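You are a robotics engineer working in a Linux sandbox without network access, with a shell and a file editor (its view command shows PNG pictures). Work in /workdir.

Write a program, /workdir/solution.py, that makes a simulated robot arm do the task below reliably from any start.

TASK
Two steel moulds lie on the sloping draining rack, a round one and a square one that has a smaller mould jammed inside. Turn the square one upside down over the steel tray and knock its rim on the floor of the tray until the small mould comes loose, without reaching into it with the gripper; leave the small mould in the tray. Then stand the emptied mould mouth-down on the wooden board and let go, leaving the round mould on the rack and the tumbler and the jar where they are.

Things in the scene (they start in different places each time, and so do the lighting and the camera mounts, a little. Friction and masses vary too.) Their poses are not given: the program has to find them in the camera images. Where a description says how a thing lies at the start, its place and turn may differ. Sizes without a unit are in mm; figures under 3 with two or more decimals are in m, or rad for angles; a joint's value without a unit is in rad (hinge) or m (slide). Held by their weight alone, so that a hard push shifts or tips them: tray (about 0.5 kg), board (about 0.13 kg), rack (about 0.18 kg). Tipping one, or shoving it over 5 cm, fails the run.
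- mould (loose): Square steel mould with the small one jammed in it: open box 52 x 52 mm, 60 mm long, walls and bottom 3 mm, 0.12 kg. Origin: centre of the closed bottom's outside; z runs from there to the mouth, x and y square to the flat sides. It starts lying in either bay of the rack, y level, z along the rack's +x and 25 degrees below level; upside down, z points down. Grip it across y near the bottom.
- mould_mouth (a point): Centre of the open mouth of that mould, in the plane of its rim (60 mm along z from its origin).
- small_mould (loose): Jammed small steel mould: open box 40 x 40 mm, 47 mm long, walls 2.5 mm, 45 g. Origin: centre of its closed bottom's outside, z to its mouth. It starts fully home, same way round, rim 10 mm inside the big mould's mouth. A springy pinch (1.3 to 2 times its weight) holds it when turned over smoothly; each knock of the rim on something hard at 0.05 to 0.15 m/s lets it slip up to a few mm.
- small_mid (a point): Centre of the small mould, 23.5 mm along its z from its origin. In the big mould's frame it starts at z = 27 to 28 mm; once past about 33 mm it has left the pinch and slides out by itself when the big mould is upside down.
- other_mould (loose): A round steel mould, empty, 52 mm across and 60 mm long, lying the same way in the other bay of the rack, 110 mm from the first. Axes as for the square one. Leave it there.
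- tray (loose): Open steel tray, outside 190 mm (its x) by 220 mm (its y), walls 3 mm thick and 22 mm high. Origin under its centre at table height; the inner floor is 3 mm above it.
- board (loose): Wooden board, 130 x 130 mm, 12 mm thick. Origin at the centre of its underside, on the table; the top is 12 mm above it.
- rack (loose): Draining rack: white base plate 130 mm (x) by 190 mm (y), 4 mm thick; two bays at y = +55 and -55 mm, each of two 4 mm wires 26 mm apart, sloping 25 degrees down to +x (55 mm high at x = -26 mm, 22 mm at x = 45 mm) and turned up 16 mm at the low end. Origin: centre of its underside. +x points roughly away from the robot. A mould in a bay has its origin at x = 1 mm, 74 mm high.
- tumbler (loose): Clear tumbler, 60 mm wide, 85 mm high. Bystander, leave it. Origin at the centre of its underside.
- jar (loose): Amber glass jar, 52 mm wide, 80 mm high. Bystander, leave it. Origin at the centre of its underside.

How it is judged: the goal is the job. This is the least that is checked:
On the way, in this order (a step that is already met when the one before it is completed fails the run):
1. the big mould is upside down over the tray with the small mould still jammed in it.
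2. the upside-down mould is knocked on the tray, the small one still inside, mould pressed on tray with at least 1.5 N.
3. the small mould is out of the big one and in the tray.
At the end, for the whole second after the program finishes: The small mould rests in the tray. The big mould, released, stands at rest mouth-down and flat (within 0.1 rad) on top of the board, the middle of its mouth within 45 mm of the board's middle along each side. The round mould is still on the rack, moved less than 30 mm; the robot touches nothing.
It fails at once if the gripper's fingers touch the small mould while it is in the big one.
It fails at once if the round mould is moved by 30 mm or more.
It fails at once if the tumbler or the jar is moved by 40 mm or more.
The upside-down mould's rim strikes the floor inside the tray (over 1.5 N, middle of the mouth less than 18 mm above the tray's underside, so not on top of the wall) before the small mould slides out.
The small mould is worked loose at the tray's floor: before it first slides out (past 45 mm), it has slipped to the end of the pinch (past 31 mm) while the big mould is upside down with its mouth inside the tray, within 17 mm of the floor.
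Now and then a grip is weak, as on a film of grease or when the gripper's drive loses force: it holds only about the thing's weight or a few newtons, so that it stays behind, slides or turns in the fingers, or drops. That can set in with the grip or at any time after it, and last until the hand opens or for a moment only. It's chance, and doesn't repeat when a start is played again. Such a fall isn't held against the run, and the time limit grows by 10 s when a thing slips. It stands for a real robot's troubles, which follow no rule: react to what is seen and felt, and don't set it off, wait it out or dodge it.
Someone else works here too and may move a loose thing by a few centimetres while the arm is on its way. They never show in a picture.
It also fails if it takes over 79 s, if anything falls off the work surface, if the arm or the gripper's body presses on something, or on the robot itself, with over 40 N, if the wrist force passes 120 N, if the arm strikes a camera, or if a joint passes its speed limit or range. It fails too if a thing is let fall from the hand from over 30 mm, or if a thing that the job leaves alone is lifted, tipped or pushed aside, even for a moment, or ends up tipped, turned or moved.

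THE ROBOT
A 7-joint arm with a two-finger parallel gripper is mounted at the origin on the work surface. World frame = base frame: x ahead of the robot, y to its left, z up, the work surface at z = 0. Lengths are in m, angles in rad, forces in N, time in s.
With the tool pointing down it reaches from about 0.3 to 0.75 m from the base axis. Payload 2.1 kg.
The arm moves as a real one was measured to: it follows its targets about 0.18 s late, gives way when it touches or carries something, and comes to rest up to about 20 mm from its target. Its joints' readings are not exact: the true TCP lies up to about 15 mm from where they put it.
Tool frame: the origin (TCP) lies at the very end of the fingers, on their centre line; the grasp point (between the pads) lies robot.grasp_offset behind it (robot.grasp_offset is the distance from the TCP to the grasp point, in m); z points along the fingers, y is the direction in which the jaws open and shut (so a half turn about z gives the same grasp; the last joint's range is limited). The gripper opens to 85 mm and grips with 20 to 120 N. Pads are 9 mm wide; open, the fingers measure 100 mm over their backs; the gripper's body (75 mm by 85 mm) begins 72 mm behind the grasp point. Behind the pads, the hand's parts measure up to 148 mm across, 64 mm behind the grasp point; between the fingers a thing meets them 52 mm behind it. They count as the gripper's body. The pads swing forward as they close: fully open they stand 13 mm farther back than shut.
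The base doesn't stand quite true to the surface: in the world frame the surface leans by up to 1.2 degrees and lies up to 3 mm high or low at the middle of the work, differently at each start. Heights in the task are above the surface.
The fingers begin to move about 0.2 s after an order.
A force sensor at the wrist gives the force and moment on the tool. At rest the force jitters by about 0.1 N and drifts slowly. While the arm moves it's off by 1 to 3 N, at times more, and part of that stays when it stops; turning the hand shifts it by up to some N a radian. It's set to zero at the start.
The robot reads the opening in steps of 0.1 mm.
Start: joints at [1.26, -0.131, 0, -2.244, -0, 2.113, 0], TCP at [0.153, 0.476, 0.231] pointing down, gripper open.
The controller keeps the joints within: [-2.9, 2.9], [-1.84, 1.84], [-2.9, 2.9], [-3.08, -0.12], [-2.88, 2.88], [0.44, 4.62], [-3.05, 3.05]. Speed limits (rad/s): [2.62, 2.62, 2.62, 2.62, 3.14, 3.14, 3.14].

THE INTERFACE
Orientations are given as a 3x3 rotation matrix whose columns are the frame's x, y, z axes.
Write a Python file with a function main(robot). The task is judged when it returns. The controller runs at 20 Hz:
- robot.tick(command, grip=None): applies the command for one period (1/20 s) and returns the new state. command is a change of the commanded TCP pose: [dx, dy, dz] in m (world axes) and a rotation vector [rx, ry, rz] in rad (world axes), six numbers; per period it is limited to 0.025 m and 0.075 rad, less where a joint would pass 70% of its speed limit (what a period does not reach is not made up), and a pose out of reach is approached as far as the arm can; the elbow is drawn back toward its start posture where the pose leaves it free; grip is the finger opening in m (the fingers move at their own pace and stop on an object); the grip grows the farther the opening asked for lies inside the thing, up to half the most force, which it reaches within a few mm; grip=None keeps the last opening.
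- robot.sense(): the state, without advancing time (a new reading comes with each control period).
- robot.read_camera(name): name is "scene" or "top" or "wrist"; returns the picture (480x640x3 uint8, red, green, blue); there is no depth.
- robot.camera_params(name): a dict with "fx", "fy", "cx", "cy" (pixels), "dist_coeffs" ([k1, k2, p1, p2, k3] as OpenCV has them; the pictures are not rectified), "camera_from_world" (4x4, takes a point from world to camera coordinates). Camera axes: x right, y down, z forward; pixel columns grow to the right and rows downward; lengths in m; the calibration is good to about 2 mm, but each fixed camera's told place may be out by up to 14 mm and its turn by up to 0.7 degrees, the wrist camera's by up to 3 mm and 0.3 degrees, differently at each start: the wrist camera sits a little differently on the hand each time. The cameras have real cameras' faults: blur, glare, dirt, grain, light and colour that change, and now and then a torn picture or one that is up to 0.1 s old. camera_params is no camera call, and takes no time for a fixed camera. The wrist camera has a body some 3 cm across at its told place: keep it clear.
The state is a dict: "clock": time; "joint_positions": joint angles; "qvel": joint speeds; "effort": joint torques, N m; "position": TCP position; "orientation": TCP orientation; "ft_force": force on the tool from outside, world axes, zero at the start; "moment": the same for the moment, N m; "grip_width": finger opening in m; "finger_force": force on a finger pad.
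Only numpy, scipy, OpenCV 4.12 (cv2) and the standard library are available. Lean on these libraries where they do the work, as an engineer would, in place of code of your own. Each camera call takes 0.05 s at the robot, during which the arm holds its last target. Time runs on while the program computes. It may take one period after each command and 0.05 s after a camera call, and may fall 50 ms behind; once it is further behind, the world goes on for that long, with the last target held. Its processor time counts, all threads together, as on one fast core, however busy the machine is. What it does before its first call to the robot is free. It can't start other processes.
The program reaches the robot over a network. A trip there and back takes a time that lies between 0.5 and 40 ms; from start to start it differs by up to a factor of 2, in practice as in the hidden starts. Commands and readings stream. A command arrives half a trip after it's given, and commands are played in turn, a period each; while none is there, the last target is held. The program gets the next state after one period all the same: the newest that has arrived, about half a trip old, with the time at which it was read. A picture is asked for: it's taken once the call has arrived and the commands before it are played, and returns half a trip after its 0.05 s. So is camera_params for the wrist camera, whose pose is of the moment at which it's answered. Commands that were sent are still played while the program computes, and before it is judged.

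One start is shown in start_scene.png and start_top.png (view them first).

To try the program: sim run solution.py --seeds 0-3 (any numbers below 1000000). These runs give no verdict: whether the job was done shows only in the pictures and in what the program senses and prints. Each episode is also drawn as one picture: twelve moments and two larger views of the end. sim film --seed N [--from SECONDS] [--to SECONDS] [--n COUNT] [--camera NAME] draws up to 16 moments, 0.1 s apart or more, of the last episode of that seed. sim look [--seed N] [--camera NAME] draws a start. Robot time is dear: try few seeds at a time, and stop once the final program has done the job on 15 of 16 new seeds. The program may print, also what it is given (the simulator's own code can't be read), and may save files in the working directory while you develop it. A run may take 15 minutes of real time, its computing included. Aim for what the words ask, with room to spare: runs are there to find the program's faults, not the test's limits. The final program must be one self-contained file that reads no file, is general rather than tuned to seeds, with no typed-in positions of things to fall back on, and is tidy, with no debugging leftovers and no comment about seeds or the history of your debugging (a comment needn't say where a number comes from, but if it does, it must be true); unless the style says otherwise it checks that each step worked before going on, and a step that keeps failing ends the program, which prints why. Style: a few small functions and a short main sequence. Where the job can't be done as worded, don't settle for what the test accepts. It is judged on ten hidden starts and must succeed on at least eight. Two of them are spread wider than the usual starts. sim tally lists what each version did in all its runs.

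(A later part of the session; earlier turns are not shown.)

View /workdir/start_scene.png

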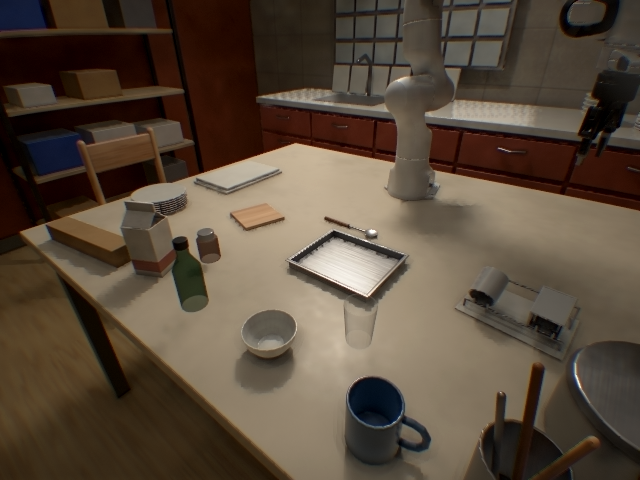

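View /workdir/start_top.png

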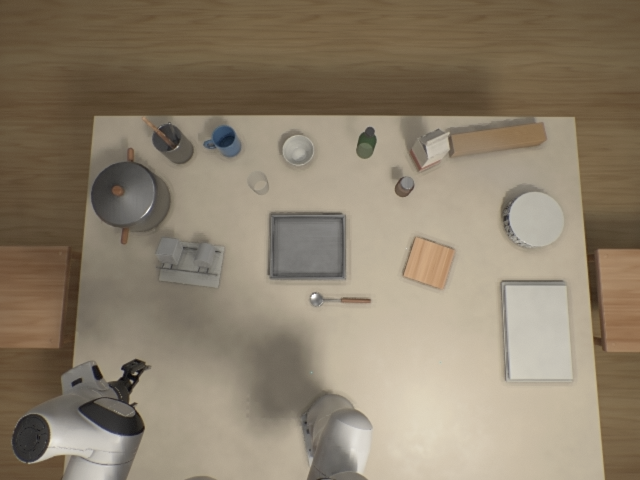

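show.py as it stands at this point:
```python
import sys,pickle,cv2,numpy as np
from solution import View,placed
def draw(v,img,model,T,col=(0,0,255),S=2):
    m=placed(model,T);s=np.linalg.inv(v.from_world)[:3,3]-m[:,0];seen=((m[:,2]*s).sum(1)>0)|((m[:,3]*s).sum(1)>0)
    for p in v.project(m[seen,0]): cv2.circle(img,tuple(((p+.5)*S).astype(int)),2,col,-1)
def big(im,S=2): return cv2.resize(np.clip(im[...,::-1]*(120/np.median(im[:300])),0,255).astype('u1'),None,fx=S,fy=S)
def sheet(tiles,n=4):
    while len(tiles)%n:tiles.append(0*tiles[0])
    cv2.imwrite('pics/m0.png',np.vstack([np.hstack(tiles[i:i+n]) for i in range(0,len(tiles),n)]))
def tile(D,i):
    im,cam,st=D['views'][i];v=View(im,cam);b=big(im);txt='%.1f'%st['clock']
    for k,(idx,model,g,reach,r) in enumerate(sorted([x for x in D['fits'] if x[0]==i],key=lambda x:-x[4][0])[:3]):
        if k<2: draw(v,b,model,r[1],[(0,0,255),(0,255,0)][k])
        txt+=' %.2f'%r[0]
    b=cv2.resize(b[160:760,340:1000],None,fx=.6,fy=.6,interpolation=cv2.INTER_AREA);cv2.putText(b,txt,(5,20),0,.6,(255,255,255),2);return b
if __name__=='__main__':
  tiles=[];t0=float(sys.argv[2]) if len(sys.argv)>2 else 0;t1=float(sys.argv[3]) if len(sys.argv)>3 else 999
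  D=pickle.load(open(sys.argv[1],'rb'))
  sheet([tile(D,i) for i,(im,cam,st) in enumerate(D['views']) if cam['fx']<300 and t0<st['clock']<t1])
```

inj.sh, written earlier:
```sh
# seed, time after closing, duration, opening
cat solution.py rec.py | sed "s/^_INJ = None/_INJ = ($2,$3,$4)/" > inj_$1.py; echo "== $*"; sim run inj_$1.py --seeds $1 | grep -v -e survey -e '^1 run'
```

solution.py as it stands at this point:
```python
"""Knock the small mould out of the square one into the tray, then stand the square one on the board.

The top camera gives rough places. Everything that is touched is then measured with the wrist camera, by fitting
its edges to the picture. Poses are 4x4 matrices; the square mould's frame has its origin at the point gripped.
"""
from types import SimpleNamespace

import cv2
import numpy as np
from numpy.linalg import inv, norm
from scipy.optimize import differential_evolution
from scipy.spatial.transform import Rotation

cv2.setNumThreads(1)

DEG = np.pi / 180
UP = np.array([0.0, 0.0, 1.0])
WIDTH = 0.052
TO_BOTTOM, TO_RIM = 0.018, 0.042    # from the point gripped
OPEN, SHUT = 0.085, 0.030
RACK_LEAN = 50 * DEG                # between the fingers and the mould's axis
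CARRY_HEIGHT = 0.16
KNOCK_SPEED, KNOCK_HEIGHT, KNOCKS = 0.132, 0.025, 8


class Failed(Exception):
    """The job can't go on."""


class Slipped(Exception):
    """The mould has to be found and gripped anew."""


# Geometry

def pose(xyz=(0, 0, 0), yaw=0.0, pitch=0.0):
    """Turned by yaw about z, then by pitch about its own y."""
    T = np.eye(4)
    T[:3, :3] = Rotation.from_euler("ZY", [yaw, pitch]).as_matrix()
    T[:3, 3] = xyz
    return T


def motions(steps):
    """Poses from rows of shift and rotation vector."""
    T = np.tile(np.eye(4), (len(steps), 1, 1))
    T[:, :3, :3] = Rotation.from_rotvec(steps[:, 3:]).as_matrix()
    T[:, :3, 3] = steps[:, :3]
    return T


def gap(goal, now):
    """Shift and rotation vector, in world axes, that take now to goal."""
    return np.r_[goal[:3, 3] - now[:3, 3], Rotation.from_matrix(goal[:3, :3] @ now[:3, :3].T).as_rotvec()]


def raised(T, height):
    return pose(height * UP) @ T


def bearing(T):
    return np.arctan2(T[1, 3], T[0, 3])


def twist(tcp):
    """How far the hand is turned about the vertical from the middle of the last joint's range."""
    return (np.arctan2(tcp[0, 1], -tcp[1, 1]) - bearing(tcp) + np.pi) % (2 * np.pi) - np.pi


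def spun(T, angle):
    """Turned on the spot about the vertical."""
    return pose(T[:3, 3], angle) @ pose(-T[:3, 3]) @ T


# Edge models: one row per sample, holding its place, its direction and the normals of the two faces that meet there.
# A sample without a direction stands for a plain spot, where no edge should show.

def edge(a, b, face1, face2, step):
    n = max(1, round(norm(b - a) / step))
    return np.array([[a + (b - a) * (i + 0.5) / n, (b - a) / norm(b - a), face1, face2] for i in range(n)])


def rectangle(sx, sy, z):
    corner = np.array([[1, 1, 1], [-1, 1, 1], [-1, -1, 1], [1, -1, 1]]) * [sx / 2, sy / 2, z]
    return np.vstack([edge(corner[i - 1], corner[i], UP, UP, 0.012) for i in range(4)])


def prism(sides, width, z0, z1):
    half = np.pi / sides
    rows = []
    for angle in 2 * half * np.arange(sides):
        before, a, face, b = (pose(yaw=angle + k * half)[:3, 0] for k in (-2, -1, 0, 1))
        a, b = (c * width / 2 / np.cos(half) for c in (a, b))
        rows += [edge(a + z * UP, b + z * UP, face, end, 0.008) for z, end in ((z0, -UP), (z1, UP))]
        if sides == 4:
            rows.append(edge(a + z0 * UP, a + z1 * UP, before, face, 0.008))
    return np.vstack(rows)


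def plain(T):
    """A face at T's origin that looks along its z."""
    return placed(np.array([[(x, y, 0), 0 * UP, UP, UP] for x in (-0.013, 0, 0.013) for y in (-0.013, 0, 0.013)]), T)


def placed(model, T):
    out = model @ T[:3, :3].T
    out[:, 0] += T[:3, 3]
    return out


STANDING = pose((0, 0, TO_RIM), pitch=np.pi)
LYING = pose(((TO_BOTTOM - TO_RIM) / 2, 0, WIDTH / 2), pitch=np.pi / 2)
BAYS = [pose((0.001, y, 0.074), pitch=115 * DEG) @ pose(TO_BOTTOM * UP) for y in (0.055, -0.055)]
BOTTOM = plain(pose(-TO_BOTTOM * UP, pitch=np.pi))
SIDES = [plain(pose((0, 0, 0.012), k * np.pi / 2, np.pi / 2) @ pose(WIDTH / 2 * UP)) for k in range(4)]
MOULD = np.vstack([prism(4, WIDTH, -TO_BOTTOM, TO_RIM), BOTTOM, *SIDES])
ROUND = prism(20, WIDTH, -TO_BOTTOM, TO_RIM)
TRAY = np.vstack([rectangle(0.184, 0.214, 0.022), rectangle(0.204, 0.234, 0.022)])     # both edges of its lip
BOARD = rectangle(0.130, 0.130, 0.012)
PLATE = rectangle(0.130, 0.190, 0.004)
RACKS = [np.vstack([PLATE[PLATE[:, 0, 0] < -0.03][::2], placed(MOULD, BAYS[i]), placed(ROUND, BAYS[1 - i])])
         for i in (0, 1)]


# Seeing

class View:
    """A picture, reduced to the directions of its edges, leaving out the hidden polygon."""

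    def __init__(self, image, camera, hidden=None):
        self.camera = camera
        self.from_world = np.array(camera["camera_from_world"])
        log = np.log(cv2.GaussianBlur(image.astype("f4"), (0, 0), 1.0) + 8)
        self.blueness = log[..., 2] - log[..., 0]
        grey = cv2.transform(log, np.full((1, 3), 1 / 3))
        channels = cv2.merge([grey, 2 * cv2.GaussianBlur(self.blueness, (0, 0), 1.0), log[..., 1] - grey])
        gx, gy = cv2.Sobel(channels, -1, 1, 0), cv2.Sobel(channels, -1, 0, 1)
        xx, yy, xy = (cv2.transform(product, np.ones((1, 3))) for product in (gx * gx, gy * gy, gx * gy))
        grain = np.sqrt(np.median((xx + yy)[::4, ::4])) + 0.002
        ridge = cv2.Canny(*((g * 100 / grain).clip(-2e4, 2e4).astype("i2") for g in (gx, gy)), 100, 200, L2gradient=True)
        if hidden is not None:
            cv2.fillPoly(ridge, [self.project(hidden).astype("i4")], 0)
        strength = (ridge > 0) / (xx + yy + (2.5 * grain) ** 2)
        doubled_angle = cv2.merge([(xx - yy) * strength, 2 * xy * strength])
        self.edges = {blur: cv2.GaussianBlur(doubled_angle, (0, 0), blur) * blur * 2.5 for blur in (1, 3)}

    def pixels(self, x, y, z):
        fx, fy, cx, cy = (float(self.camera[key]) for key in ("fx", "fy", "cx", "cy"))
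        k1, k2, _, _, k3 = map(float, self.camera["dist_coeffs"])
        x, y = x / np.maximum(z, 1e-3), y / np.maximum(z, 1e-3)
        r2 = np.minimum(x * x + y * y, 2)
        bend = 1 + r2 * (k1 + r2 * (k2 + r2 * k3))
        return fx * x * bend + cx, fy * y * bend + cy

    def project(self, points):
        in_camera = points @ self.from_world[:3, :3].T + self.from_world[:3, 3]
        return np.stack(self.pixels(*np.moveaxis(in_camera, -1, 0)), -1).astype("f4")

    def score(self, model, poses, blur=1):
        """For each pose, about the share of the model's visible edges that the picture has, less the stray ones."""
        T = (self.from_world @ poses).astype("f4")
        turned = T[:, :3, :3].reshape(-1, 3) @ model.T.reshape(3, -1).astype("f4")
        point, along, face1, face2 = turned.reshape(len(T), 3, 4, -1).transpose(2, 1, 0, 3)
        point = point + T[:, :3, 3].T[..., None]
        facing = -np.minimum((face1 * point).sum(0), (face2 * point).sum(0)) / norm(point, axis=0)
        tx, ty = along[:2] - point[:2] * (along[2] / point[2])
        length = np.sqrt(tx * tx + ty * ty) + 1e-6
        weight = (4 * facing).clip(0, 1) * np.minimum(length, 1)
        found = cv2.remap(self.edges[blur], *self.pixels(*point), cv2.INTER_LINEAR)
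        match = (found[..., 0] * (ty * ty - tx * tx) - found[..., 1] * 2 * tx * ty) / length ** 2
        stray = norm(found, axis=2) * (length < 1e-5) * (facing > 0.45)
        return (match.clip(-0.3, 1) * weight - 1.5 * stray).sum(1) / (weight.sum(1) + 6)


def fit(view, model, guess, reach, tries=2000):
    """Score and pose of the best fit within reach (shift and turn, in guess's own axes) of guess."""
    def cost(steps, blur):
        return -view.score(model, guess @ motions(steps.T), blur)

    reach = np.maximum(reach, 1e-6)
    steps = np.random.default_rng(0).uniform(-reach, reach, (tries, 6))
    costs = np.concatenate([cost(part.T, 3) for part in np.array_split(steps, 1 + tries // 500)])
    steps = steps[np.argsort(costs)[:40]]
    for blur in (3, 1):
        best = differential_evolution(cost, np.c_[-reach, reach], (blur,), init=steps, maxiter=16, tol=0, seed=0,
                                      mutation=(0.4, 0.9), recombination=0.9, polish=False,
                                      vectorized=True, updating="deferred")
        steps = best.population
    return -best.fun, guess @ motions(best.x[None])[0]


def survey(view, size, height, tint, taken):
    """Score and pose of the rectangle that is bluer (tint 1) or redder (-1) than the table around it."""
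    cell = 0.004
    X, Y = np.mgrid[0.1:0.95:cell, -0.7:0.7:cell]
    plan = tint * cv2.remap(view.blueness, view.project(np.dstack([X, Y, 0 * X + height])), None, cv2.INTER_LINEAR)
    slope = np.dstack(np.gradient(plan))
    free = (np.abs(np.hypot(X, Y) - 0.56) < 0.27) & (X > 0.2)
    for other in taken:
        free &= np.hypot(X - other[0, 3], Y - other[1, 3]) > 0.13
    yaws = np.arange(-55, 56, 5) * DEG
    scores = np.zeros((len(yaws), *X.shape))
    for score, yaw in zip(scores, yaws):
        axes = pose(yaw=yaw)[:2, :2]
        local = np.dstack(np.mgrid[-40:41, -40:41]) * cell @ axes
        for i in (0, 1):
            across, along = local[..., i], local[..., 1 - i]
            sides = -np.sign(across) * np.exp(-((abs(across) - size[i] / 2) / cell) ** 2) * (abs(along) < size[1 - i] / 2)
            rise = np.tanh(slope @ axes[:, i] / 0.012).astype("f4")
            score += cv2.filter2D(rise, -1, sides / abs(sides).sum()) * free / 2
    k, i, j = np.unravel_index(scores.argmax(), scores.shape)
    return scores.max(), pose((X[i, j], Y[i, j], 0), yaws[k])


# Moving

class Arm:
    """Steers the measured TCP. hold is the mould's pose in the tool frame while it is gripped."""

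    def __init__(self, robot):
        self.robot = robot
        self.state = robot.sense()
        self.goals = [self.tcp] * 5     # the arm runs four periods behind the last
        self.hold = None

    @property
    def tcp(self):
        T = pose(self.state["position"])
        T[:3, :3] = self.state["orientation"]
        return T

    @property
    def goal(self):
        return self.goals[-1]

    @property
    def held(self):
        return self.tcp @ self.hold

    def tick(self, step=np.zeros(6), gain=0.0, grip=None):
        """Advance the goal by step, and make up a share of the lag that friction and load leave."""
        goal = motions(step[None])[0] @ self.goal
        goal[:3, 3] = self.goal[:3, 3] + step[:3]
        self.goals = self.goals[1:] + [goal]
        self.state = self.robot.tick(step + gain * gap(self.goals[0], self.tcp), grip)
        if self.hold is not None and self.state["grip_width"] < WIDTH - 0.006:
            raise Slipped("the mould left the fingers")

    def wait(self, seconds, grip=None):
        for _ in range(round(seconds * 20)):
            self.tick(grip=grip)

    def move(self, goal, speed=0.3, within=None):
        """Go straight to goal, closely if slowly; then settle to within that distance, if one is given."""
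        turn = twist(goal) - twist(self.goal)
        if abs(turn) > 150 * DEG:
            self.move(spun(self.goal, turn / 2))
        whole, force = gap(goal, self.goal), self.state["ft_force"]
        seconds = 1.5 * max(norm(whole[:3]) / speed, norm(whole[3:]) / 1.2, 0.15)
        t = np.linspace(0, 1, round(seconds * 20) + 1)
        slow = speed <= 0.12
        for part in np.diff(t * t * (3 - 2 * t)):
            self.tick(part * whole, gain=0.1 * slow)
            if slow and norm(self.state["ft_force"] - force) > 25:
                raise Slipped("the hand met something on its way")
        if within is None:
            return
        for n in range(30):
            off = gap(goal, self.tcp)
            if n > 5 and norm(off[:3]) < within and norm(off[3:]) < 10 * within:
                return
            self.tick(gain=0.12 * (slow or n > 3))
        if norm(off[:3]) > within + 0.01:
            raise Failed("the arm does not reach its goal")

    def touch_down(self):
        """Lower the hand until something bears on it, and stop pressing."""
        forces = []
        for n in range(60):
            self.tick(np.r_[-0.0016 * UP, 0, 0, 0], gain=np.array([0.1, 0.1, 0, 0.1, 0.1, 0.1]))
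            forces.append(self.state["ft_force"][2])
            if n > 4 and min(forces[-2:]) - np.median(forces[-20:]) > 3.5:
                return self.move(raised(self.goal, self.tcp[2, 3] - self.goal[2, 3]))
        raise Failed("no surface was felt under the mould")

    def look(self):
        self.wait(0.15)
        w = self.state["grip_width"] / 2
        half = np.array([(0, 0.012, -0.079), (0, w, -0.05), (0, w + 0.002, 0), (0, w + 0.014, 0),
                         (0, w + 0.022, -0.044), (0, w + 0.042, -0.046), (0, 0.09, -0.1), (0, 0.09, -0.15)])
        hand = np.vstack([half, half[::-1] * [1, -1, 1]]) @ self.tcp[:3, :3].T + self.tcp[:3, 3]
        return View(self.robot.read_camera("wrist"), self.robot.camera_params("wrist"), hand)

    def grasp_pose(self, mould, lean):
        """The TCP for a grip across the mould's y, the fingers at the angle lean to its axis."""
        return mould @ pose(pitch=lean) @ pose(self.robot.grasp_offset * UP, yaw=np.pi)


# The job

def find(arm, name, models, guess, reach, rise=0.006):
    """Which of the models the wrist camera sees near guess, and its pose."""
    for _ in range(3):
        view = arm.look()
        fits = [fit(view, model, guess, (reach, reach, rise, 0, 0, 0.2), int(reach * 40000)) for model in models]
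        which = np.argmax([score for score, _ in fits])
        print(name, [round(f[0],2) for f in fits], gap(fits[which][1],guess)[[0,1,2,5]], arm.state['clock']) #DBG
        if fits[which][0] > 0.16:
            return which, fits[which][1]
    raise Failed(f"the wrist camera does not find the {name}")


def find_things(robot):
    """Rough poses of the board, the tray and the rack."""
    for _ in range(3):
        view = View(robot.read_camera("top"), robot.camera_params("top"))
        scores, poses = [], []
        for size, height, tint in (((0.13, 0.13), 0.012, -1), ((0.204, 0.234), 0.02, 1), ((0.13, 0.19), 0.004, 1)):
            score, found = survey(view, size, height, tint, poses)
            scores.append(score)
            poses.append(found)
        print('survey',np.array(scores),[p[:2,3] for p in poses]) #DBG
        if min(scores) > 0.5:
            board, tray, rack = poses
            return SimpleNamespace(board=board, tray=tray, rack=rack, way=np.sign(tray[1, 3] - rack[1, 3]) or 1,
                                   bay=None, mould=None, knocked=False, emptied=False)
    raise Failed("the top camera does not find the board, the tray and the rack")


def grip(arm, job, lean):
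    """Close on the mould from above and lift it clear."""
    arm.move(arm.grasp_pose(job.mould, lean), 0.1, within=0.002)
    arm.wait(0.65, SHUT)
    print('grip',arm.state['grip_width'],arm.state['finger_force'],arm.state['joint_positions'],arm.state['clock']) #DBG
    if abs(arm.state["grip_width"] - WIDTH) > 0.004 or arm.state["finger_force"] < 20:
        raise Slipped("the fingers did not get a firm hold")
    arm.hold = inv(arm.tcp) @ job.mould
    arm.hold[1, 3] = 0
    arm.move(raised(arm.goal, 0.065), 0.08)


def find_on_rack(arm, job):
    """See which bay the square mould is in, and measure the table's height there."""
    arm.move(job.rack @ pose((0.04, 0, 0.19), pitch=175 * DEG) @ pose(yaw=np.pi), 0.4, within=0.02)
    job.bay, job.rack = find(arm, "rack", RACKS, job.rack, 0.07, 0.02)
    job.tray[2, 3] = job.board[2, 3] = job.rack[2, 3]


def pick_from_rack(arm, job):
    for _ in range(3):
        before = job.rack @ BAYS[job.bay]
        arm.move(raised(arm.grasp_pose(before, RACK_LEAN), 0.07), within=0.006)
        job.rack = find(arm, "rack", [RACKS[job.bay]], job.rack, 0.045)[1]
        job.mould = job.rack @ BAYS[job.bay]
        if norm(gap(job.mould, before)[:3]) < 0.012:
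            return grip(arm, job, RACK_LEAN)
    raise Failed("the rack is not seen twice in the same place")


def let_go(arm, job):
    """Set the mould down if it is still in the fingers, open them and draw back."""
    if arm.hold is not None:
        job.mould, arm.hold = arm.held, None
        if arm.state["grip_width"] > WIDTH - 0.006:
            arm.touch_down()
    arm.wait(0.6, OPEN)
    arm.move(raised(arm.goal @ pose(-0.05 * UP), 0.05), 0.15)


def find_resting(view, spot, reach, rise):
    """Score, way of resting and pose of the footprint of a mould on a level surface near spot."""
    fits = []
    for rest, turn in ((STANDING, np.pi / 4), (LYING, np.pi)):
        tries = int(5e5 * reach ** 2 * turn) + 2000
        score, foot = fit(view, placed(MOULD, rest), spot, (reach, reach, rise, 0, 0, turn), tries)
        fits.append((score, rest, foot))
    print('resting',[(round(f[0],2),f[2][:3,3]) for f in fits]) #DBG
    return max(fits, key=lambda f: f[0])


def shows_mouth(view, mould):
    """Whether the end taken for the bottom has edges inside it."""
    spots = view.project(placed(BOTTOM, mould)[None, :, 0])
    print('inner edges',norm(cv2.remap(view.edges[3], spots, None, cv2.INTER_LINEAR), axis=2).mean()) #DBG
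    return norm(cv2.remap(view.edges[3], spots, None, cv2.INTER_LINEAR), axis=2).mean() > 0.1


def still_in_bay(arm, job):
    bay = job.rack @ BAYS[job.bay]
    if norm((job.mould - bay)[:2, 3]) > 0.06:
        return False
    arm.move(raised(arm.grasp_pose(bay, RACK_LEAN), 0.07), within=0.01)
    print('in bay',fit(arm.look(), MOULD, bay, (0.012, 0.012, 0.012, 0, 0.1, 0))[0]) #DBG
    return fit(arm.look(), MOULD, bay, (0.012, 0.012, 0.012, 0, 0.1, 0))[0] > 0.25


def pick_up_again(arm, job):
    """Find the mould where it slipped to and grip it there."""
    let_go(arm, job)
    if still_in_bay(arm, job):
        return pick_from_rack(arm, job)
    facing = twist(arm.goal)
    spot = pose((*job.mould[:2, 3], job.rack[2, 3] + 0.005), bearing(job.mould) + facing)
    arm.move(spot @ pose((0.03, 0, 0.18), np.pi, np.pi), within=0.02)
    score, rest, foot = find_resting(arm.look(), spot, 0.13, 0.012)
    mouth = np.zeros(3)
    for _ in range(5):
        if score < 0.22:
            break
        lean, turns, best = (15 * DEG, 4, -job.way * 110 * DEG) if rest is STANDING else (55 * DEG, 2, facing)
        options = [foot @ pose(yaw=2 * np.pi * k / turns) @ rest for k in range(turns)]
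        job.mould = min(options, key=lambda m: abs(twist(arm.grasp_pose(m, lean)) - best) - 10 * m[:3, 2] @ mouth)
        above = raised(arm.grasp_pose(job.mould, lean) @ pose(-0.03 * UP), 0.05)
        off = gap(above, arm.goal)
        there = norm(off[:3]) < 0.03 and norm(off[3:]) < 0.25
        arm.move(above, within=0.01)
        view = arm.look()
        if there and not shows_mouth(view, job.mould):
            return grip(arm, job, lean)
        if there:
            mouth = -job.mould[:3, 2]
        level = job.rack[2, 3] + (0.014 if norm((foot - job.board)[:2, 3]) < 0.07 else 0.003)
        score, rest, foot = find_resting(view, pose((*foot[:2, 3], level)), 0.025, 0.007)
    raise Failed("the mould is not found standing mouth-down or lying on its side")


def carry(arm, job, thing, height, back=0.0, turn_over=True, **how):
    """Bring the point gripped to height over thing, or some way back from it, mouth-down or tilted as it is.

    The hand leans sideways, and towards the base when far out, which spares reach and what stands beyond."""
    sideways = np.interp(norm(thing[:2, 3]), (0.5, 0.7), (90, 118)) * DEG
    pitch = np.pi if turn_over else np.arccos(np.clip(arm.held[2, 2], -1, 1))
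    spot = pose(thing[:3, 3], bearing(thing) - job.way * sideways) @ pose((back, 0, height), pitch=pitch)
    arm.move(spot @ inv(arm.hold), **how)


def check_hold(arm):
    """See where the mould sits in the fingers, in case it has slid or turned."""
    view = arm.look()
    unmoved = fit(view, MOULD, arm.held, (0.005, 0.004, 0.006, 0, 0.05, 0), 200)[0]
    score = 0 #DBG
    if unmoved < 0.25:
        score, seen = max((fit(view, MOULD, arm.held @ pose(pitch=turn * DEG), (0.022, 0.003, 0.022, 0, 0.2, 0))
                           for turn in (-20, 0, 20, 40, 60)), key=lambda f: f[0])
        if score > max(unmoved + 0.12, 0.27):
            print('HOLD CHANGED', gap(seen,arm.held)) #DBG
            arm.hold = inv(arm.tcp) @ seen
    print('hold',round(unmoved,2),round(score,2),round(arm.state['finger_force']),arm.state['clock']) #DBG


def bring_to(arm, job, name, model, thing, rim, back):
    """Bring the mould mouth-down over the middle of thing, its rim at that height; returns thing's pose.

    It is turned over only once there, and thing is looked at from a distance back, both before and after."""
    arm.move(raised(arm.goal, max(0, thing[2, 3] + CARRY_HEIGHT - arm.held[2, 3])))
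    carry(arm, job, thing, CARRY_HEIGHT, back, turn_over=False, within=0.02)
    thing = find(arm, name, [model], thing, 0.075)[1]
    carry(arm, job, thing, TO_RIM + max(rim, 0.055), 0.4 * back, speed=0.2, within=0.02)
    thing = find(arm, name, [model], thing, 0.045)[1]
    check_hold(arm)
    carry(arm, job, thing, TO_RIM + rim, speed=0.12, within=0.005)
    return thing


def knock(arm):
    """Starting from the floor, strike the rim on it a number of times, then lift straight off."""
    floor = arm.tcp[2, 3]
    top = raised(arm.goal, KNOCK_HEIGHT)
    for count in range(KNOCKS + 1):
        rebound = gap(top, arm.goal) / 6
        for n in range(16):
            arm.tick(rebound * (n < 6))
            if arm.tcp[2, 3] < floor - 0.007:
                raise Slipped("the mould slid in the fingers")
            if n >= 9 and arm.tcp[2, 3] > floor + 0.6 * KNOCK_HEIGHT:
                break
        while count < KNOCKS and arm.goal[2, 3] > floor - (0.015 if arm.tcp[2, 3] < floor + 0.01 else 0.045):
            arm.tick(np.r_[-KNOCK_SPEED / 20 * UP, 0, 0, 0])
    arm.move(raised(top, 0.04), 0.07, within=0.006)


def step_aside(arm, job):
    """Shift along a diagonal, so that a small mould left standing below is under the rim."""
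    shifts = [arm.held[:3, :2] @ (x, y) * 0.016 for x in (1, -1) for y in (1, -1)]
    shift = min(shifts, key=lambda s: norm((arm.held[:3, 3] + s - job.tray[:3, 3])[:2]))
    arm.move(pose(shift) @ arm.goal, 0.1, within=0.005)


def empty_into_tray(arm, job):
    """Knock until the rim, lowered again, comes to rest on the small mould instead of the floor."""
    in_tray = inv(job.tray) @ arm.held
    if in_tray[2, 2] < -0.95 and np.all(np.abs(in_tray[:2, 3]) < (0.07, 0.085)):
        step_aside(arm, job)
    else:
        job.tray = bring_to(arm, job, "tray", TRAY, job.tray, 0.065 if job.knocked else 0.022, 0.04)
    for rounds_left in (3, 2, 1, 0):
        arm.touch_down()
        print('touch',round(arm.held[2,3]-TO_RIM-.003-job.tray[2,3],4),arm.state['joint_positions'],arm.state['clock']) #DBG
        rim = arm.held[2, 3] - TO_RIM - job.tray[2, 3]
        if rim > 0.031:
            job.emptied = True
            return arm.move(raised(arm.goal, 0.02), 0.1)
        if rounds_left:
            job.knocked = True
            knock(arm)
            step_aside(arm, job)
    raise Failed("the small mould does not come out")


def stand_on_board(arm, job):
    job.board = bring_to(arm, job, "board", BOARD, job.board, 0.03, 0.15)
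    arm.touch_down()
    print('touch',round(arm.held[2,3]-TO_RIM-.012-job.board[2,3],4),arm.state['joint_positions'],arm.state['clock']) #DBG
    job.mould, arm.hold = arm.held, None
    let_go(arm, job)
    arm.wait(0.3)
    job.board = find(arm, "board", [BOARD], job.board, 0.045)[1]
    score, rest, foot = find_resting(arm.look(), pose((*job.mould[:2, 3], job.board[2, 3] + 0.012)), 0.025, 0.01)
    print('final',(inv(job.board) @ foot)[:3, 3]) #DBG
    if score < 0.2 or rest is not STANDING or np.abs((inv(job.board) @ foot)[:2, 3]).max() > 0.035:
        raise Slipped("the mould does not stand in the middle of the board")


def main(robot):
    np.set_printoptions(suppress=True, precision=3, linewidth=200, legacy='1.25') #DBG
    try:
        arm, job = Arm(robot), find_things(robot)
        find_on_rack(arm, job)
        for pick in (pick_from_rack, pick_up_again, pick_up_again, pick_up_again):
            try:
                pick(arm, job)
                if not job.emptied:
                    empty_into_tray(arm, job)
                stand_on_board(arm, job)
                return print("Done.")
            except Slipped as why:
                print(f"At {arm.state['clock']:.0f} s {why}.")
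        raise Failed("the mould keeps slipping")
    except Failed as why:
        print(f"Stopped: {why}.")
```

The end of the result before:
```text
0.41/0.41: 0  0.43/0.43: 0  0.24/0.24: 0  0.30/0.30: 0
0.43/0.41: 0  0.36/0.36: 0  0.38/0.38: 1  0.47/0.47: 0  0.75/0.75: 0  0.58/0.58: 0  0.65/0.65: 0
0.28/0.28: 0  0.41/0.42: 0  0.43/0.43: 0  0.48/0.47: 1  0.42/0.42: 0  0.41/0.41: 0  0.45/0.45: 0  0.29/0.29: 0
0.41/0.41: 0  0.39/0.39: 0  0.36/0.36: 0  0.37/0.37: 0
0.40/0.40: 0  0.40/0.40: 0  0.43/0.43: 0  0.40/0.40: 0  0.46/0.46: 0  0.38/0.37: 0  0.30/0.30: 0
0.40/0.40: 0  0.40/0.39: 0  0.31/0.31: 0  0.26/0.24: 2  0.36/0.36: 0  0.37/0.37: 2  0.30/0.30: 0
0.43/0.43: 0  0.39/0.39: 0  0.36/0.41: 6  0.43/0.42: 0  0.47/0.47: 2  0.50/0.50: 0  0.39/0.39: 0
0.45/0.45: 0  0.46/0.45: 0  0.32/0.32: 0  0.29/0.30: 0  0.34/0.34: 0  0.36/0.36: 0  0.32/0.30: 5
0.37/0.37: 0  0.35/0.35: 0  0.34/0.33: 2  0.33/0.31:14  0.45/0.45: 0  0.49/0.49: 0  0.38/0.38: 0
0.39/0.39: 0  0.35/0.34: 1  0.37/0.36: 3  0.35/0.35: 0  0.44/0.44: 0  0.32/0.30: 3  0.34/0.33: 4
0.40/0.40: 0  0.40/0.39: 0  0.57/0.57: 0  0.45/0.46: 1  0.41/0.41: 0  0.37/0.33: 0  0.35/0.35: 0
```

```bash
cd /workdir; python3 - <<'E'
s=open('solution.py').read()
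s=s.replace('''job.rack = find(arm, "rack", [RACKS[job.bay]], job.rack, 0.045)[1]''','''job.bay, job.rack = find(arm, "rack", RACKS, job.rack, 0.045)''')
s=s.replace("def find_resting(view, spot, reach, rise):","def find_resting(view, spot, reach, rise, rests=(STANDING, LYING)):")
s=s.replace('''    for rest, turn in ((STANDING, np.pi / 4), (LYING, np.pi)):
''','''    for rest in rests:
        turn = np.pi / 4 if rest is STANDING else np.pi
''')
s=s.replace("level)), 0.025, 0.007)","level)), 0.025, 0.007, [rest])").replace("axis=2).mean() > 0.1\n","axis=2).mean() > 0.15\n").replace("(0.012, 0.012, 0.012, 0, 0.1, 0))[0] > 0.25","(0.012, 0.012, 0.012, 0, 0.1, 0))[0] > 0.28")
open('solution.py','w').write(s)
E
mv data/r_* old; (bash inj.sh 14 2.0 .3 .056 >o1 & bash inj.sh 15 3.6 .3 .056 >o2 & bash inj.sh 12 6.3 .3 .056 >o3 & bash inj.sh 16 22.5 .3 .056 >o4 ; wait); cat o1 o2 o3 o4
```

```text
== 14 2.0 .3 .056
seed 14: ran (45.71 s, 1.6 s of it while the program computed)
  peaks (forces smoothed over 0.04 s; joint_speed as a share of its limit): {'wrist_N': 18.21, 'joint_speed': 0.64}
  printed:
    rack [0.21, 0.41] [ 0.014 -0.004 -0.004  0.035] 2.55
    rack [0.19, 0.38] [-0.005  0.003 -0.    -0.007] 4.1667
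    grip 0.050806000000000004 62.354493141174316 [ 0.84   0.342 -0.173 -2.269 -0.263  2.816  0.81 ] 7.2833
    At 9 s the mould left the fingers.
    in bay 0.3530694544315338
    rack [0.14, 0.33] [-0.001 -0.007  0.006  0.034] 13.5333
    grip 0.050939000000000005 62.90348542503267 [ 0.737  0.308 -0.088 -2.292 -0.331  2.821  0.809] 16.65
    tray [0.46] [ 0.009 -0.019 -0.006 -0.027] 20.55
    tray [0.29] [ 0.003  0.001 -0.001 -0.005] 22.5167
    hold 0.25 0 63 22.7833
    touch 0.0082 [ 0.716  0.478 -0.178 -2.171 -0.857  2.077 -0.56 ] 24.6917
    touch 0.0528 [ 0.759  0.396 -0.262 -2.17  -0.823  2.049 -0.686] 35.7417
    board [0.42] [ 0.014 -0.013  0.006 -0.006] 37.8417
    board [0.42] [-0.004  0.005  0.006  0.009] 39.3
    hold 0.3 0 62 39.5583
    touch -0.0065 [ 0.23   0.657 -0.422 -1.915 -0.928  2.346 -0.911] 42.0167
    board [0.26] [ 0.    -0.001 -0.001  0.01 ] 43.9667
    resting [(0.52, array([ 0.598, -0.25 ,  0.024])), (0.44, array([ 0.597, -0.255,  0.029]))]
    final [-0.002  0.006  0.018]
    Done.
    data/r_224883416.pkl
seed 14 drawn, picture: /workdir/pics/film_38_14.png
== 15 3.6 .3 .056
seed 15: ran (19.72 s, 1.57 s of it while the program computed)
  peaks (forces smoothed over 0.04 s; joint_speed as a share of its limit): {'wrist_N': 4.7, 'joint_speed': 0.7}
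  printed:
    rack [0.36, 0.22] [ 0.009 -0.006  0.002 -0.073] 2.7583
    rack [0.39, 0.15] [-0.004  0.    -0.001  0.022] 4.1083
    grip 0.050806000000000004 62.09815807071038 [ 0.694  0.268 -0.145 -2.34  -0.409  2.772  1.158] 7.475
    At 11 s the mould left the fingers.
    resting [(0.3, array([ 0.454, -0.09 ,  0.018])), (0.24, array([ 0.393, -0.011,  0.001]))]
    resting [(0.29, array([ 0.446, -0.101,  0.011]))]
    inner edges 0.29633626
    resting [(0.27, array([ 0.437, -0.103,  0.003]))]
    inner edges 0.39184725
    resting [(0.28, array([ 0.442, -0.104,  0.011]))]
    inner edges 0.20219249
    resting [(0.28, array([ 0.442, -0.104,  0.011]))]
    inner edges 0.29041344
    resting [(0.27, array([ 0.442, -0.104,  0.011]))]
    Stopped: the mould is not found standing mouth-down or lying on its side.
    data/r_224820261.pkl
seed 15 drawn, picture: /workdir/pics/film_36_15.png
== 12 6.3 .3 .056
seed 12: ran (32.63 s, 2.09 s of it while the program computed)
  peaks (forces smoothed over 0.04 s; joint_speed as a share of its limit): {'wrist_N': 4.31, 'joint_speed': 0.7}
  printed:
    rack [0.41, 0.2] [ 0.004 -0.017  0.01  -0.012] 4.275
    rack [0.43, 0.19] [-0.003  0.002  0.003  0.022] 5.5667
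    grip 0.05054 62.3752104500152 [-0.302  0.293 -0.034 -2.285  0.254  2.822 -0.495] 8.9167
    tray [0.61] [ 0.012 -0.011 -0.005 -0.027] 12.5167
    tray [0.24] [-0.006 -0.008 -0.005  0.003] 14.5083
    hold 0.22 0.22 62 14.7833
    At 15 s the mould left the fingers.
    resting [(0.22, array([ 0.45 , -0.033,  0.025])), (0.32, array([ 0.451, -0.037,  0.016]))]
    resting [(0.46, array([ 0.452, -0.028,  0.009]))]
    inner edges 0.74977756
    resting [(0.4, array([ 0.45 , -0.026,  0.009]))]
    resting [(0.49, array([ 0.442, -0.042,  0.009]))]
    inner edges 0.54418075
    resting [(0.49, array([ 0.441, -0.041,  0.009]))]
    resting [(0.39, array([ 0.449, -0.024,  0.009]))]
    Stopped: the mould is not found standing mouth-down or lying on its side.
    data/r_224841424.pkl
seed 12 drawn, picture: /workdir/pics/film_39_12.png
== 16 22.5 .3 .056
seed 16: ran (49.03 s, 1.79 s of it while the program computed)
  peaks (forces smoothed over 0.04 s; joint_speed as a share of its limit): {'wrist_N': 20.4, 'joint_speed': 0.67}; upsets: ['tray was moved 20 mm at 2.5 s']
  printed:
    rack [0.36, 0.21] [ 0.019  0.006  0.014 -0.017] 4.0417
    rack [0.38, 0.16] [-0.004  0.     0.004 -0.011] 5.2917
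    grip 0.050407 62.35171877664271 [-0.296  0.092 -0.133 -2.497  0.554  2.644 -1.595] 8.6333
    tray [0.57] [ 0.042  0.002 -0.004  0.043] 13.2333
    tray [0.22] [-0.007 -0.009 -0.006 -0.01 ] 15.2333
    hold 0.36 0 62 15.5083
    touch 0.0044 [-0.55   0.517  0.264 -2.088  0.88   2.132  0.662] 17.775
    touch 0.0496 [-0.591  0.468  0.279 -2.031  0.815  2.032  0.759] 29.125
    At 31 s the mould left the fingers.
    resting [(0.47, array([0.605, 0.183, 0.012])), (0.62, array([0.606, 0.179, 0.017]))]
    resting [(0.35, array([0.603, 0.193, 0.015]))]
    inner edges 0.4167131
    resting [(0.32, array([0.601, 0.194, 0.015]))]
    resting [(0.33, array([0.598, 0.171, 0.015]))]
    inner edges 0.18557009
    resting [(0.26, array([0.596, 0.17 , 0.015]))]
    Stopped: the arm does not reach its goal.
    WEAK [(8.4, 36), (31.1, 0)] [(31.1, 0), (31.5, 0)] 3
    data/r_224880460.pkl
seed 16 drawn, picture: /workdir/pics/film_37_16.png
```

```bash
cd /workdir; python3 - <<'E'
from show import *
t=[]
for f,a,b in (('224820261',10,16),('224841424',15,33),('224880460',31,50)):
    D=pickle.load(open(f'data/r_{f}.pkl','rb'))
    t+=[tile(D,i) for i,(im,cam,st) in enumerate(D['views']) if cam['fx']<300 and a<st['clock']<b]
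    print([(round(st['clock'],1),st['joint_positions'].round(2).tolist()) for im,cam,st in D['views'] if st and a<st['clock']<b])
sheet(t,5)
E
```

View /workdir/pics/m0.png

```text
[(13.5, [0.18, -0.11, -0.11, -2.32, -0.0, 2.19, -1.45]), (15.1, [0.03, -0.06, -0.1, -2.46, -0.37, 2.33, -1.24]), (15.9, [-0.01, -0.06, -0.09, -2.49, -0.38, 2.35, -1.22])]
[(18.5, [-0.29, -0.24, 0.25, -2.43, 0.11, 2.18, 1.33]), (20.2, [-0.18, 0.05, 0.42, -2.46, -0.76, 2.21, 2.32]), (21.0, [-0.07, 0.06, 0.33, -2.46, -0.78, 2.21, 2.34]), (25.8, [2.34, -0.72, -2.7, -1.69, -2.85, 4.22, 0.94]), (26.6, [2.37, -0.74, -2.76, -1.65, -2.85, 4.27, 0.87]), (31.2, [1.92, -0.23, -1.69, -2.52, -1.06, 2.13, 2.44])]
[(34.1, [0.11, 0.13, 0.28, -2.01, -0.03, 2.12, 1.34]), (36.0, [0.55, 0.62, -0.01, -1.61, -0.6, 1.9, 2.23]), (36.8, [0.62, 0.62, -0.06, -1.6, -0.58, 1.9, 2.23]), (41.3, [0.05, 1.24, -0.17, -0.61, -2.36, 4.6, 1.24]), (42.1, [-0.03, 1.24, -0.03, -0.6, -2.5, 4.6, 1.25])]
```

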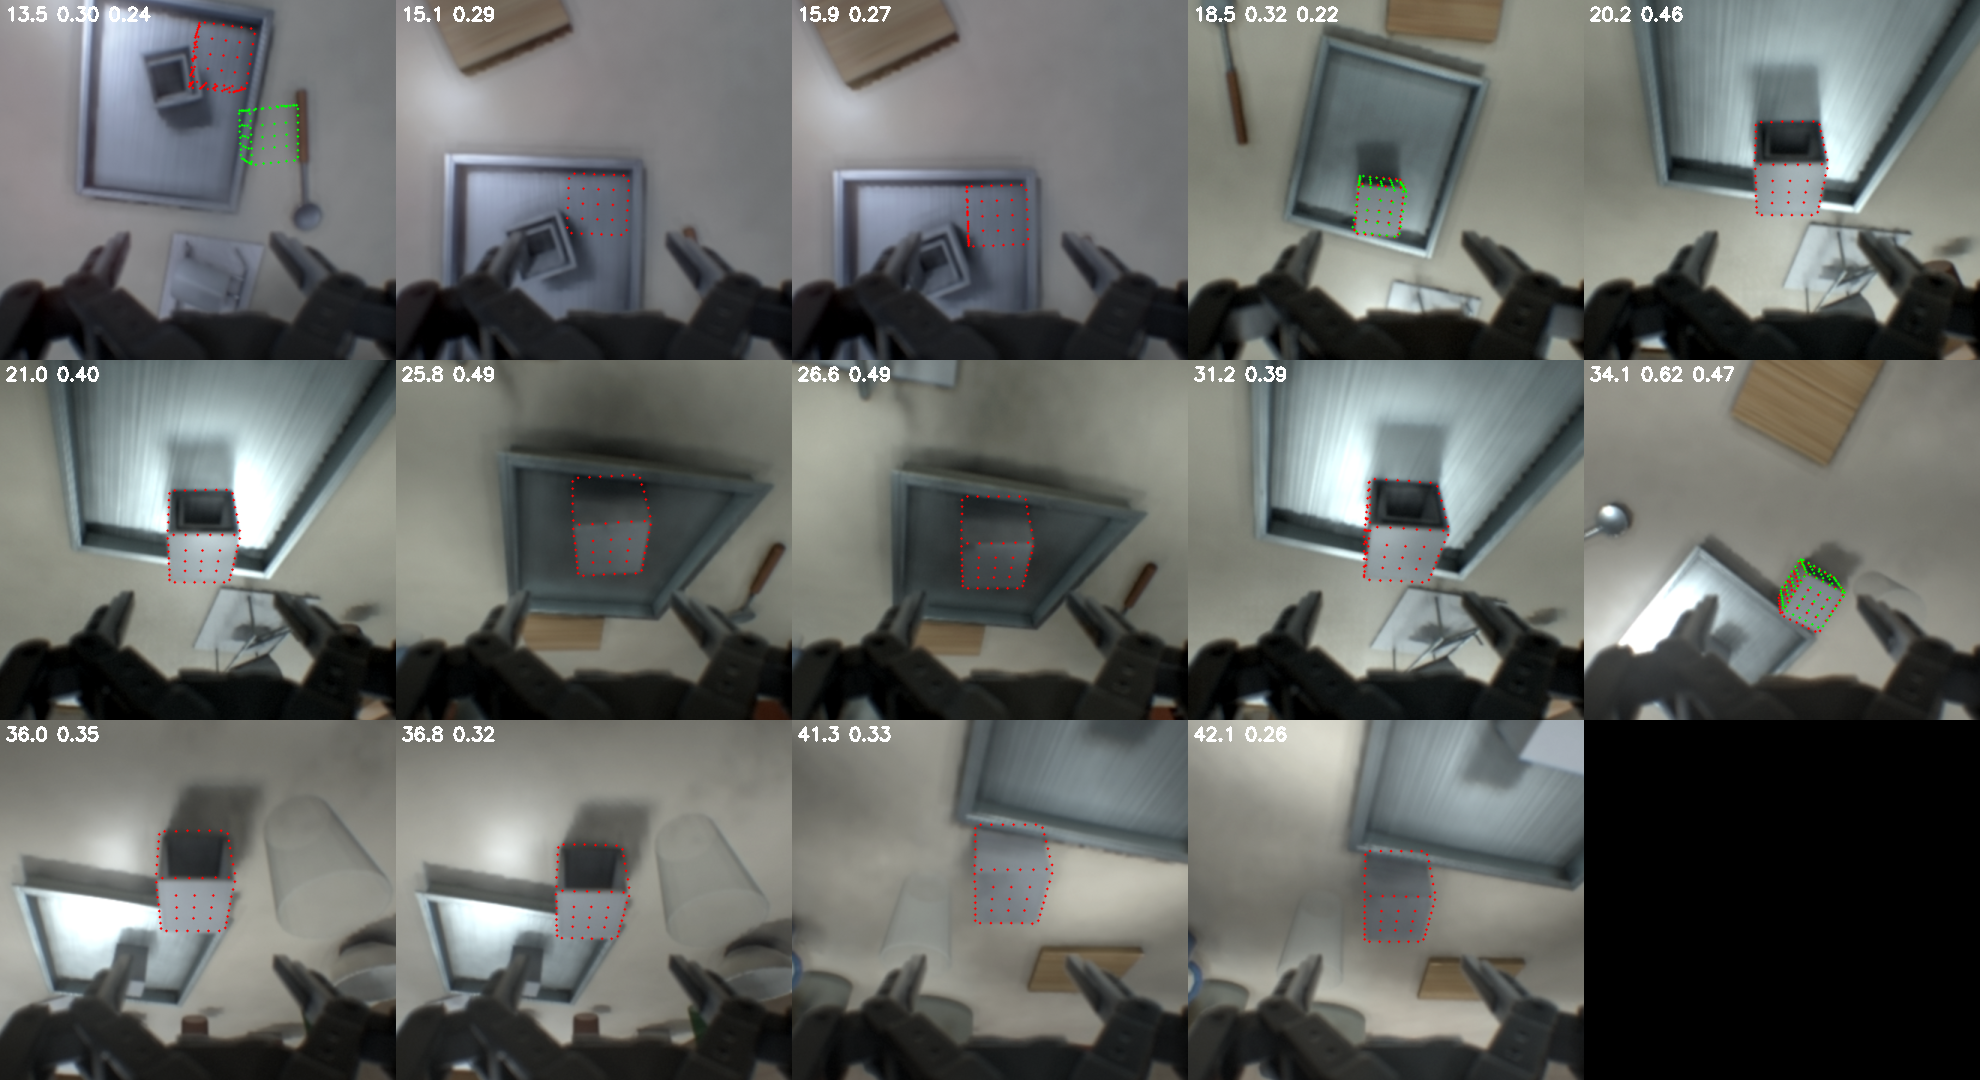

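```bash
cd /workdir; python3 - <<'E'
s=open('solution.py').read()
i=s.index("def spun");j=s.index("# Edge models")
s=s[:i]+'''def upright(xyz, turn):
    """The hand at xyz, pointing straight down, with that twist."""
    return pose(xyz, bearing(pose(xyz)) + turn, np.pi) @ pose(yaw=np.pi)


'''+s[j:]
s=s.replace('''        turn = twist(goal) - twist(self.goal)
        if abs(turn) > 150 * DEG:
            self.move(spun(self.goal, turn / 2))
''','''        if abs(twist(goal) - twist(self.goal)) > 120 * DEG:     # turning this far at a tilt would flip the wrist
            self.move(upright((goal + self.goal)[:3, 3] / 2, (twist(goal) + twist(self.goal)) / 2))
''')
i=s.index("    facing = twist(arm.goal)");j=s.index("def carry(")
s=s[:i]+'''    facing = twist(arm.goal)
    arm.move(upright((*job.mould[:2, 3], 0.18), facing) @ pose((0.03, 0, 0)), within=0.02)
    score, rest, foot = find_resting(arm.look(), pose((*job.mould[:2, 3], job.rack[2, 3] + 0.005)), 0.13, 0.012)
    level = job.rack[2, 3] + (0.014 if norm((foot - job.board)[:2, 3]) < 0.07 else 0.003)
    lean, turns, best = (15 * DEG, 4, -job.way * 110 * DEG) if rest is STANDING else (55 * DEG, 2, facing)
    for _ in range(2):
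        if score < 0.22:
            break
        job.mould = min((foot @ pose(yaw=2 * np.pi * k / turns) @ rest for k in range(turns)),
                        key=lambda mould: abs(twist(arm.grasp_pose(mould, lean)) - best))
        arm.move(raised(arm.grasp_pose(job.mould, lean) @ pose(-0.03 * UP), 0.05), within=0.01)
        view = arm.look()
        score, _, foot = find_resting(view, pose((*foot[:2, 3], level)), 0.025, 0.007, [rest])
        job.mould = min((foot @ pose(yaw=2 * np.pi * k / turns) @ rest for k in range(turns)),
                        key=lambda mould: norm(gap(mould, job.mould)[3:]))
        if score > 0.22 and (best != facing and rest is LYING or not shows_mouth(view, job.mould)):
            arm.move(raised(arm.grasp_pose(job.mould, lean), 0.05), within=0.01)
            return grip(arm, job, lean)
        best = facing - np.sign(facing) * np.pi
    raise Failed("the mould is not found standing mouth-down or lying on its side")


'''+s[j:]
# tidier form of the same logic
i=s.index("    level = job.rack[2, 3] + (0.014");j=s.index("def carry(")
s=s[:i]+'''    if score < 0.22:
        raise Failed("the mould is not found after it slipped")
    lean, best = (15 * DEG, -job.way * 110 * DEG) if rest is STANDING else (55 * DEG, facing)
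    job.mould = min(alike(foot, rest), key=lambda mould: abs(twist(arm.grasp_pose(mould, lean)) - best))
    if shows_mouth(look_closer(arm, job, rest, lean), job.mould):
        if rest is STANDING:
            raise Failed("the mould is not standing mouth-down or lying on its side")
        job.mould = job.mould @ inv(rest) @ pose(yaw=np.pi) @ rest
        look_closer(arm, job, rest, lean)
    arm.move(raised(arm.grasp_pose(job.mould, lean), 0.05), within=0.01)
    grip(arm, job, lean)


'''+s[j:]
s=s.replace('''def pick_up_again(''','''def alike(foot, rest):
    """The poses of the mould that have the same outline."""
    turns = 4 if rest is STANDING else 2
    return [foot @ pose(yaw=2 * np.pi * k / turns) @ rest for k in range(turns)]


def look_closer(arm, job, rest, lean):
    """Measure the resting mould again from just before the grip; returns the view."""
    arm.move(raised(arm.grasp_pose(job.mould, lean) @ pose(-0.03 * UP), 0.05), within=0.01)
    view, spot = arm.look(), job.mould @ inv(rest)
    spot[2, 3] = job.rack[2, 3] + (0.014 if norm((spot - job.board)[:2, 3]) < 0.07 else 0.003)
    foot = find_resting(view, spot, 0.025, 0.007, [rest])[2]
    job.mould = min(alike(foot, rest), key=lambda mould: norm(gap(mould, job.mould)[3:]))
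    return view


def pick_up_again(''')
s=s.replace('''def check_hold(arm):''','''def check_hold(arm, view):''').replace('''turned."""
    view = arm.look()
''','''turned."""
''')
s=s.replace('''    thing = find(arm, name, [model], thing, 0.045)[1]
    check_hold(arm)
''','''    view = arm.look()
    score, seen = fit(view, model, thing, (0.045, 0.045, 0.006, 0, 0, 0.2))
    print('  near',round(score,2),gap(seen,thing)[:3]) #DBG
    if score > 0.18:     # most of it is hidden now
        thing = seen
    check_hold(arm, view)
''')
open('solution.py','w').write(s)
E
mv data/r_* old; (bash inj.sh 17 5.3 .8 .0520 >o1 & bash inj.sh 18 18 .3 .056 >o2 & bash inj.sh 12 6.3 .3 .056 >o3 & bash inj.sh 16 22.5 .3 .056 >o4 ; wait); cat o1 o2 o3 o4
```

```text
== 17 5.3 .8 .0520
seed 17: ran (36.4 s, 1.19 s of it while the program computed)
  peaks (forces smoothed over 0.04 s; joint_speed as a share of its limit): {'wrist_N': 20.47, 'joint_speed': 0.7}
  printed:
    rack [0.39, 0.17] [ 0.02  -0.01   0.017 -0.01 ] 2.2167
    rack [0.34, 0.15] [-0.003  0.002 -0.    -0.047] 3.5167
    grip 0.050806000000000004 62.22740786099848 [ 0.857  0.312 -0.127 -2.252 -0.155  2.804  0.5  ] 6.7083
    tray [0.37] [ 0.029 -0.014 -0.006  0.041] 10.2583
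      near 0.28 [ 0.002  0.01  -0.006]
    hold 0.29 0 16 12.2417
    touch 0.0028 [ 0.605  0.568 -0.282 -2.024 -0.919  2.167 -0.722] 14.4917
    touch 0.0475 [ 0.654  0.517 -0.306 -1.976 -0.844  2.081 -0.83 ] 25.7917
    board [0.46] [ 0.035 -0.012 -0.006  0.008] 28.3917
      near 0.41 [-0.003 -0.004 -0.006]
    hold 0.46 0 63 29.7417
    touch -0.0069 [-0.011  0.66  -0.436 -1.937 -0.903  2.309 -0.858] 32.6667
    board [0.33] [-0.002 -0.003 -0.006 -0.028] 34.6167
    resting [(0.59, array([ 0.493, -0.399,  0.017])), (0.37, array([ 0.492, -0.402,  0.021]))]
    final [0.006 0.    0.018]
    Done.
    WEAK [(11.6, 17), (11.7, 16)] [(12.2, 16), (12.2, 16)] 13
    data/r_225071911.pkl
seed 17 drawn, picture: /workdir/pics/film_40_17.png
== 18 18 .3 .056
seed 18: ran (46.18 s, 1.76 s of it while the program computed)
  peaks (forces smoothed over 0.04 s; joint_speed as a share of its limit): {'wrist_N': 21.89, 'joint_speed': 0.66}; upsets: ['tray was moved 35 mm at 10.1 s']
  printed:
    rack [0.42, 0.21] [ 0.001 -0.002  0.016 -0.065] 2.6167
    rack [0.37, 0.15] [-0.004  0.002 -0.    -0.001] 3.95
    grip 0.050673 62.310777965067246 [ 0.841  0.421 -0.136 -2.075 -0.137  2.725  0.559] 7.325
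    tray [0.48] [ 0.04   0.009 -0.006  0.013] 10.975
      near 0.23 [ 0.005  0.008 -0.006]
    hold 0.37 0 62 12.9917
    touch 0.0028 [ 0.601  0.431 -0.166 -2.221 -0.864  2.069 -0.561] 16.35
    At 25 s the mould left the fingers.
    resting [(0.56, array([0.486, 0.032, 0.019])), (0.44, array([0.482, 0.032, 0.029]))]
    resting [(0.61, array([0.486, 0.036, 0.018]))]
    inner edges 0.01220605
    grip 0.049742 63.993230682663125 [ 0.28   0.189 -0.12  -2.409 -0.425  2.533 -1.117] 33.375
    touch 0.0561 [ 0.253  0.038 -0.043 -2.461 -0.392  2.426 -1.118] 36.525
    board [0.68] [ 0.016 -0.013 -0.006  0.012] 38.625
      near 0.61 [-0.004 -0.002 -0.003]
    hold 0.39 0 64 40.0417
    touch 0.0074 [-0.237  0.437 -0.175 -2.02  -0.301  2.484 -1.55 ] 42.3083
    board [0.69] [-0.    -0.003  0.001  0.003] 44.3583
    resting [(0.69, array([ 0.551, -0.284,  0.028])), (0.34, array([ 0.548, -0.282,  0.013]))]
    final [0.004 0.001 0.02 ]
    Done.
    WEAK [(25.2, 0), (25.6, 0)] [(25.6, 0), (33.2, 40)] 3
    data/r_225089533.pkl
seed 18 drawn, picture: /workdir/pics/film_42_18.png
== 12 6.3 .3 .056
seed 12: ran (38.35 s, 1.56 s of it while the program computed)
  peaks (forces smoothed over 0.04 s; joint_speed as a share of its limit): {'wrist_N': 25.35, 'joint_speed': 0.62}
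  printed:
    rack [0.38, 0.2] [ 0.002 -0.018  0.011 -0.002] 4.2333
    rack [0.42, 0.17] [-0.001  0.002  0.002  0.021] 5.4833
    grip 0.05054 62.35735045798265 [-0.304  0.294 -0.032 -2.285  0.26   2.821 -0.51 ] 8.8833
    tray [0.65] [ 0.012 -0.011 -0.006 -0.027] 12.4833
      near 0.25 [-0.006 -0.009 -0.004]
    hold 0.24 0.26 62 14.5
    touch 0.0035 [-0.441  0.372  0.103 -2.327  0.905  2.069  0.475] 17.55
    touch 0.0473 [-0.551  0.322  0.186 -2.263  0.805  1.982  0.602] 28.95
    board [0.34] [ 0.012 -0.026 -0.006  0.031] 30.75
      near 0.42 [-0.003  0.008 -0.006]
    hold 0.34 0 69 32.0333
    touch 0.002 [-0.218  0.529  0.348 -2.097  0.848  2.16   0.693] 34.6917
    board [0.31] [-0.001  0.004 -0.005  0.01 ] 36.6417
    resting [(0.46, array([0.492, 0.227, 0.016])), (0.34, array([0.49 , 0.239, 0.003]))]
    final [-0.    -0.011  0.022]
    Done.
    data/r_225063133.pkl
seed 12 drawn, picture: /workdir/pics/film_43_12.png
== 16 22.5 .3 .056
seed 16: ran (59.23 s, 1.68 s of it while the program computed)
  peaks (forces smoothed over 0.04 s; joint_speed as a share of its limit): {'wrist_N': 21.4, 'joint_speed': 0.61}; upsets: ['tray was moved 20 mm at 2.4 s']
  printed:
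    rack [0.36, 0.2] [ 0.019  0.006  0.014 -0.018] 3.975
    rack [0.35, 0.15] [-0.004 -0.     0.003 -0.006] 5.1917
    grip 0.050407 62.348707918109135 [-0.298  0.095 -0.133 -2.497  0.556  2.644 -1.607] 8.525
    tray [0.56] [ 0.042  0.002 -0.003  0.043] 13.175
      near 0.22 [-0.007 -0.009 -0.006]
    hold 0.35 0 62 15.1667
    touch 0.0047 [-0.509  0.514  0.22  -2.085  0.907  2.117  0.65 ] 17.45
    touch 0.0495 [-0.588  0.467  0.276 -2.032  0.817  2.032  0.761] 28.85
    At 31 s the mould left the fingers.
    resting [(0.35, array([0.547, 0.19 , 0.011])), (0.52, array([0.545, 0.195, 0.017]))]
    resting [(0.43, array([0.54 , 0.21 , 0.016]))]
    inner edges 0.56782925
    resting [(0.26, array([0.55 , 0.187, 0.013]))]
    grip 0.050141000000000005 63.49367086917482 [-0.168  0.572  0.284 -1.942  0.554  2.232 -2.264] 43.9583
    board [0.36] [ 0.019  0.02  -0.006 -0.01 ] 49.9083
      near 0.21 [-0.001  0.001 -0.006]
    hold 0.34 0 63 52.425
    touch 0.0091 [ 0.087  0.594  0.312 -1.987  0.971  2.117  0.718] 55.375
    board [0.15] [ 0.003 -0.016 -0.005 -0.009] 57.325
    board [0.12] [-0.01   0.044 -0.006  0.149] 57.5417
    board [0.12] [-0.01   0.044 -0.006  0.139] 57.7583
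    Stopped: the wrist camera does not find the board.
    WEAK [(8.3, 36), (30.9, 0)] [(30.9, 0), (31.4, 0)] 3
    data/r_225111045.pkl
seed 16 drawn, picture: /workdir/pics/film_41_16.png
```

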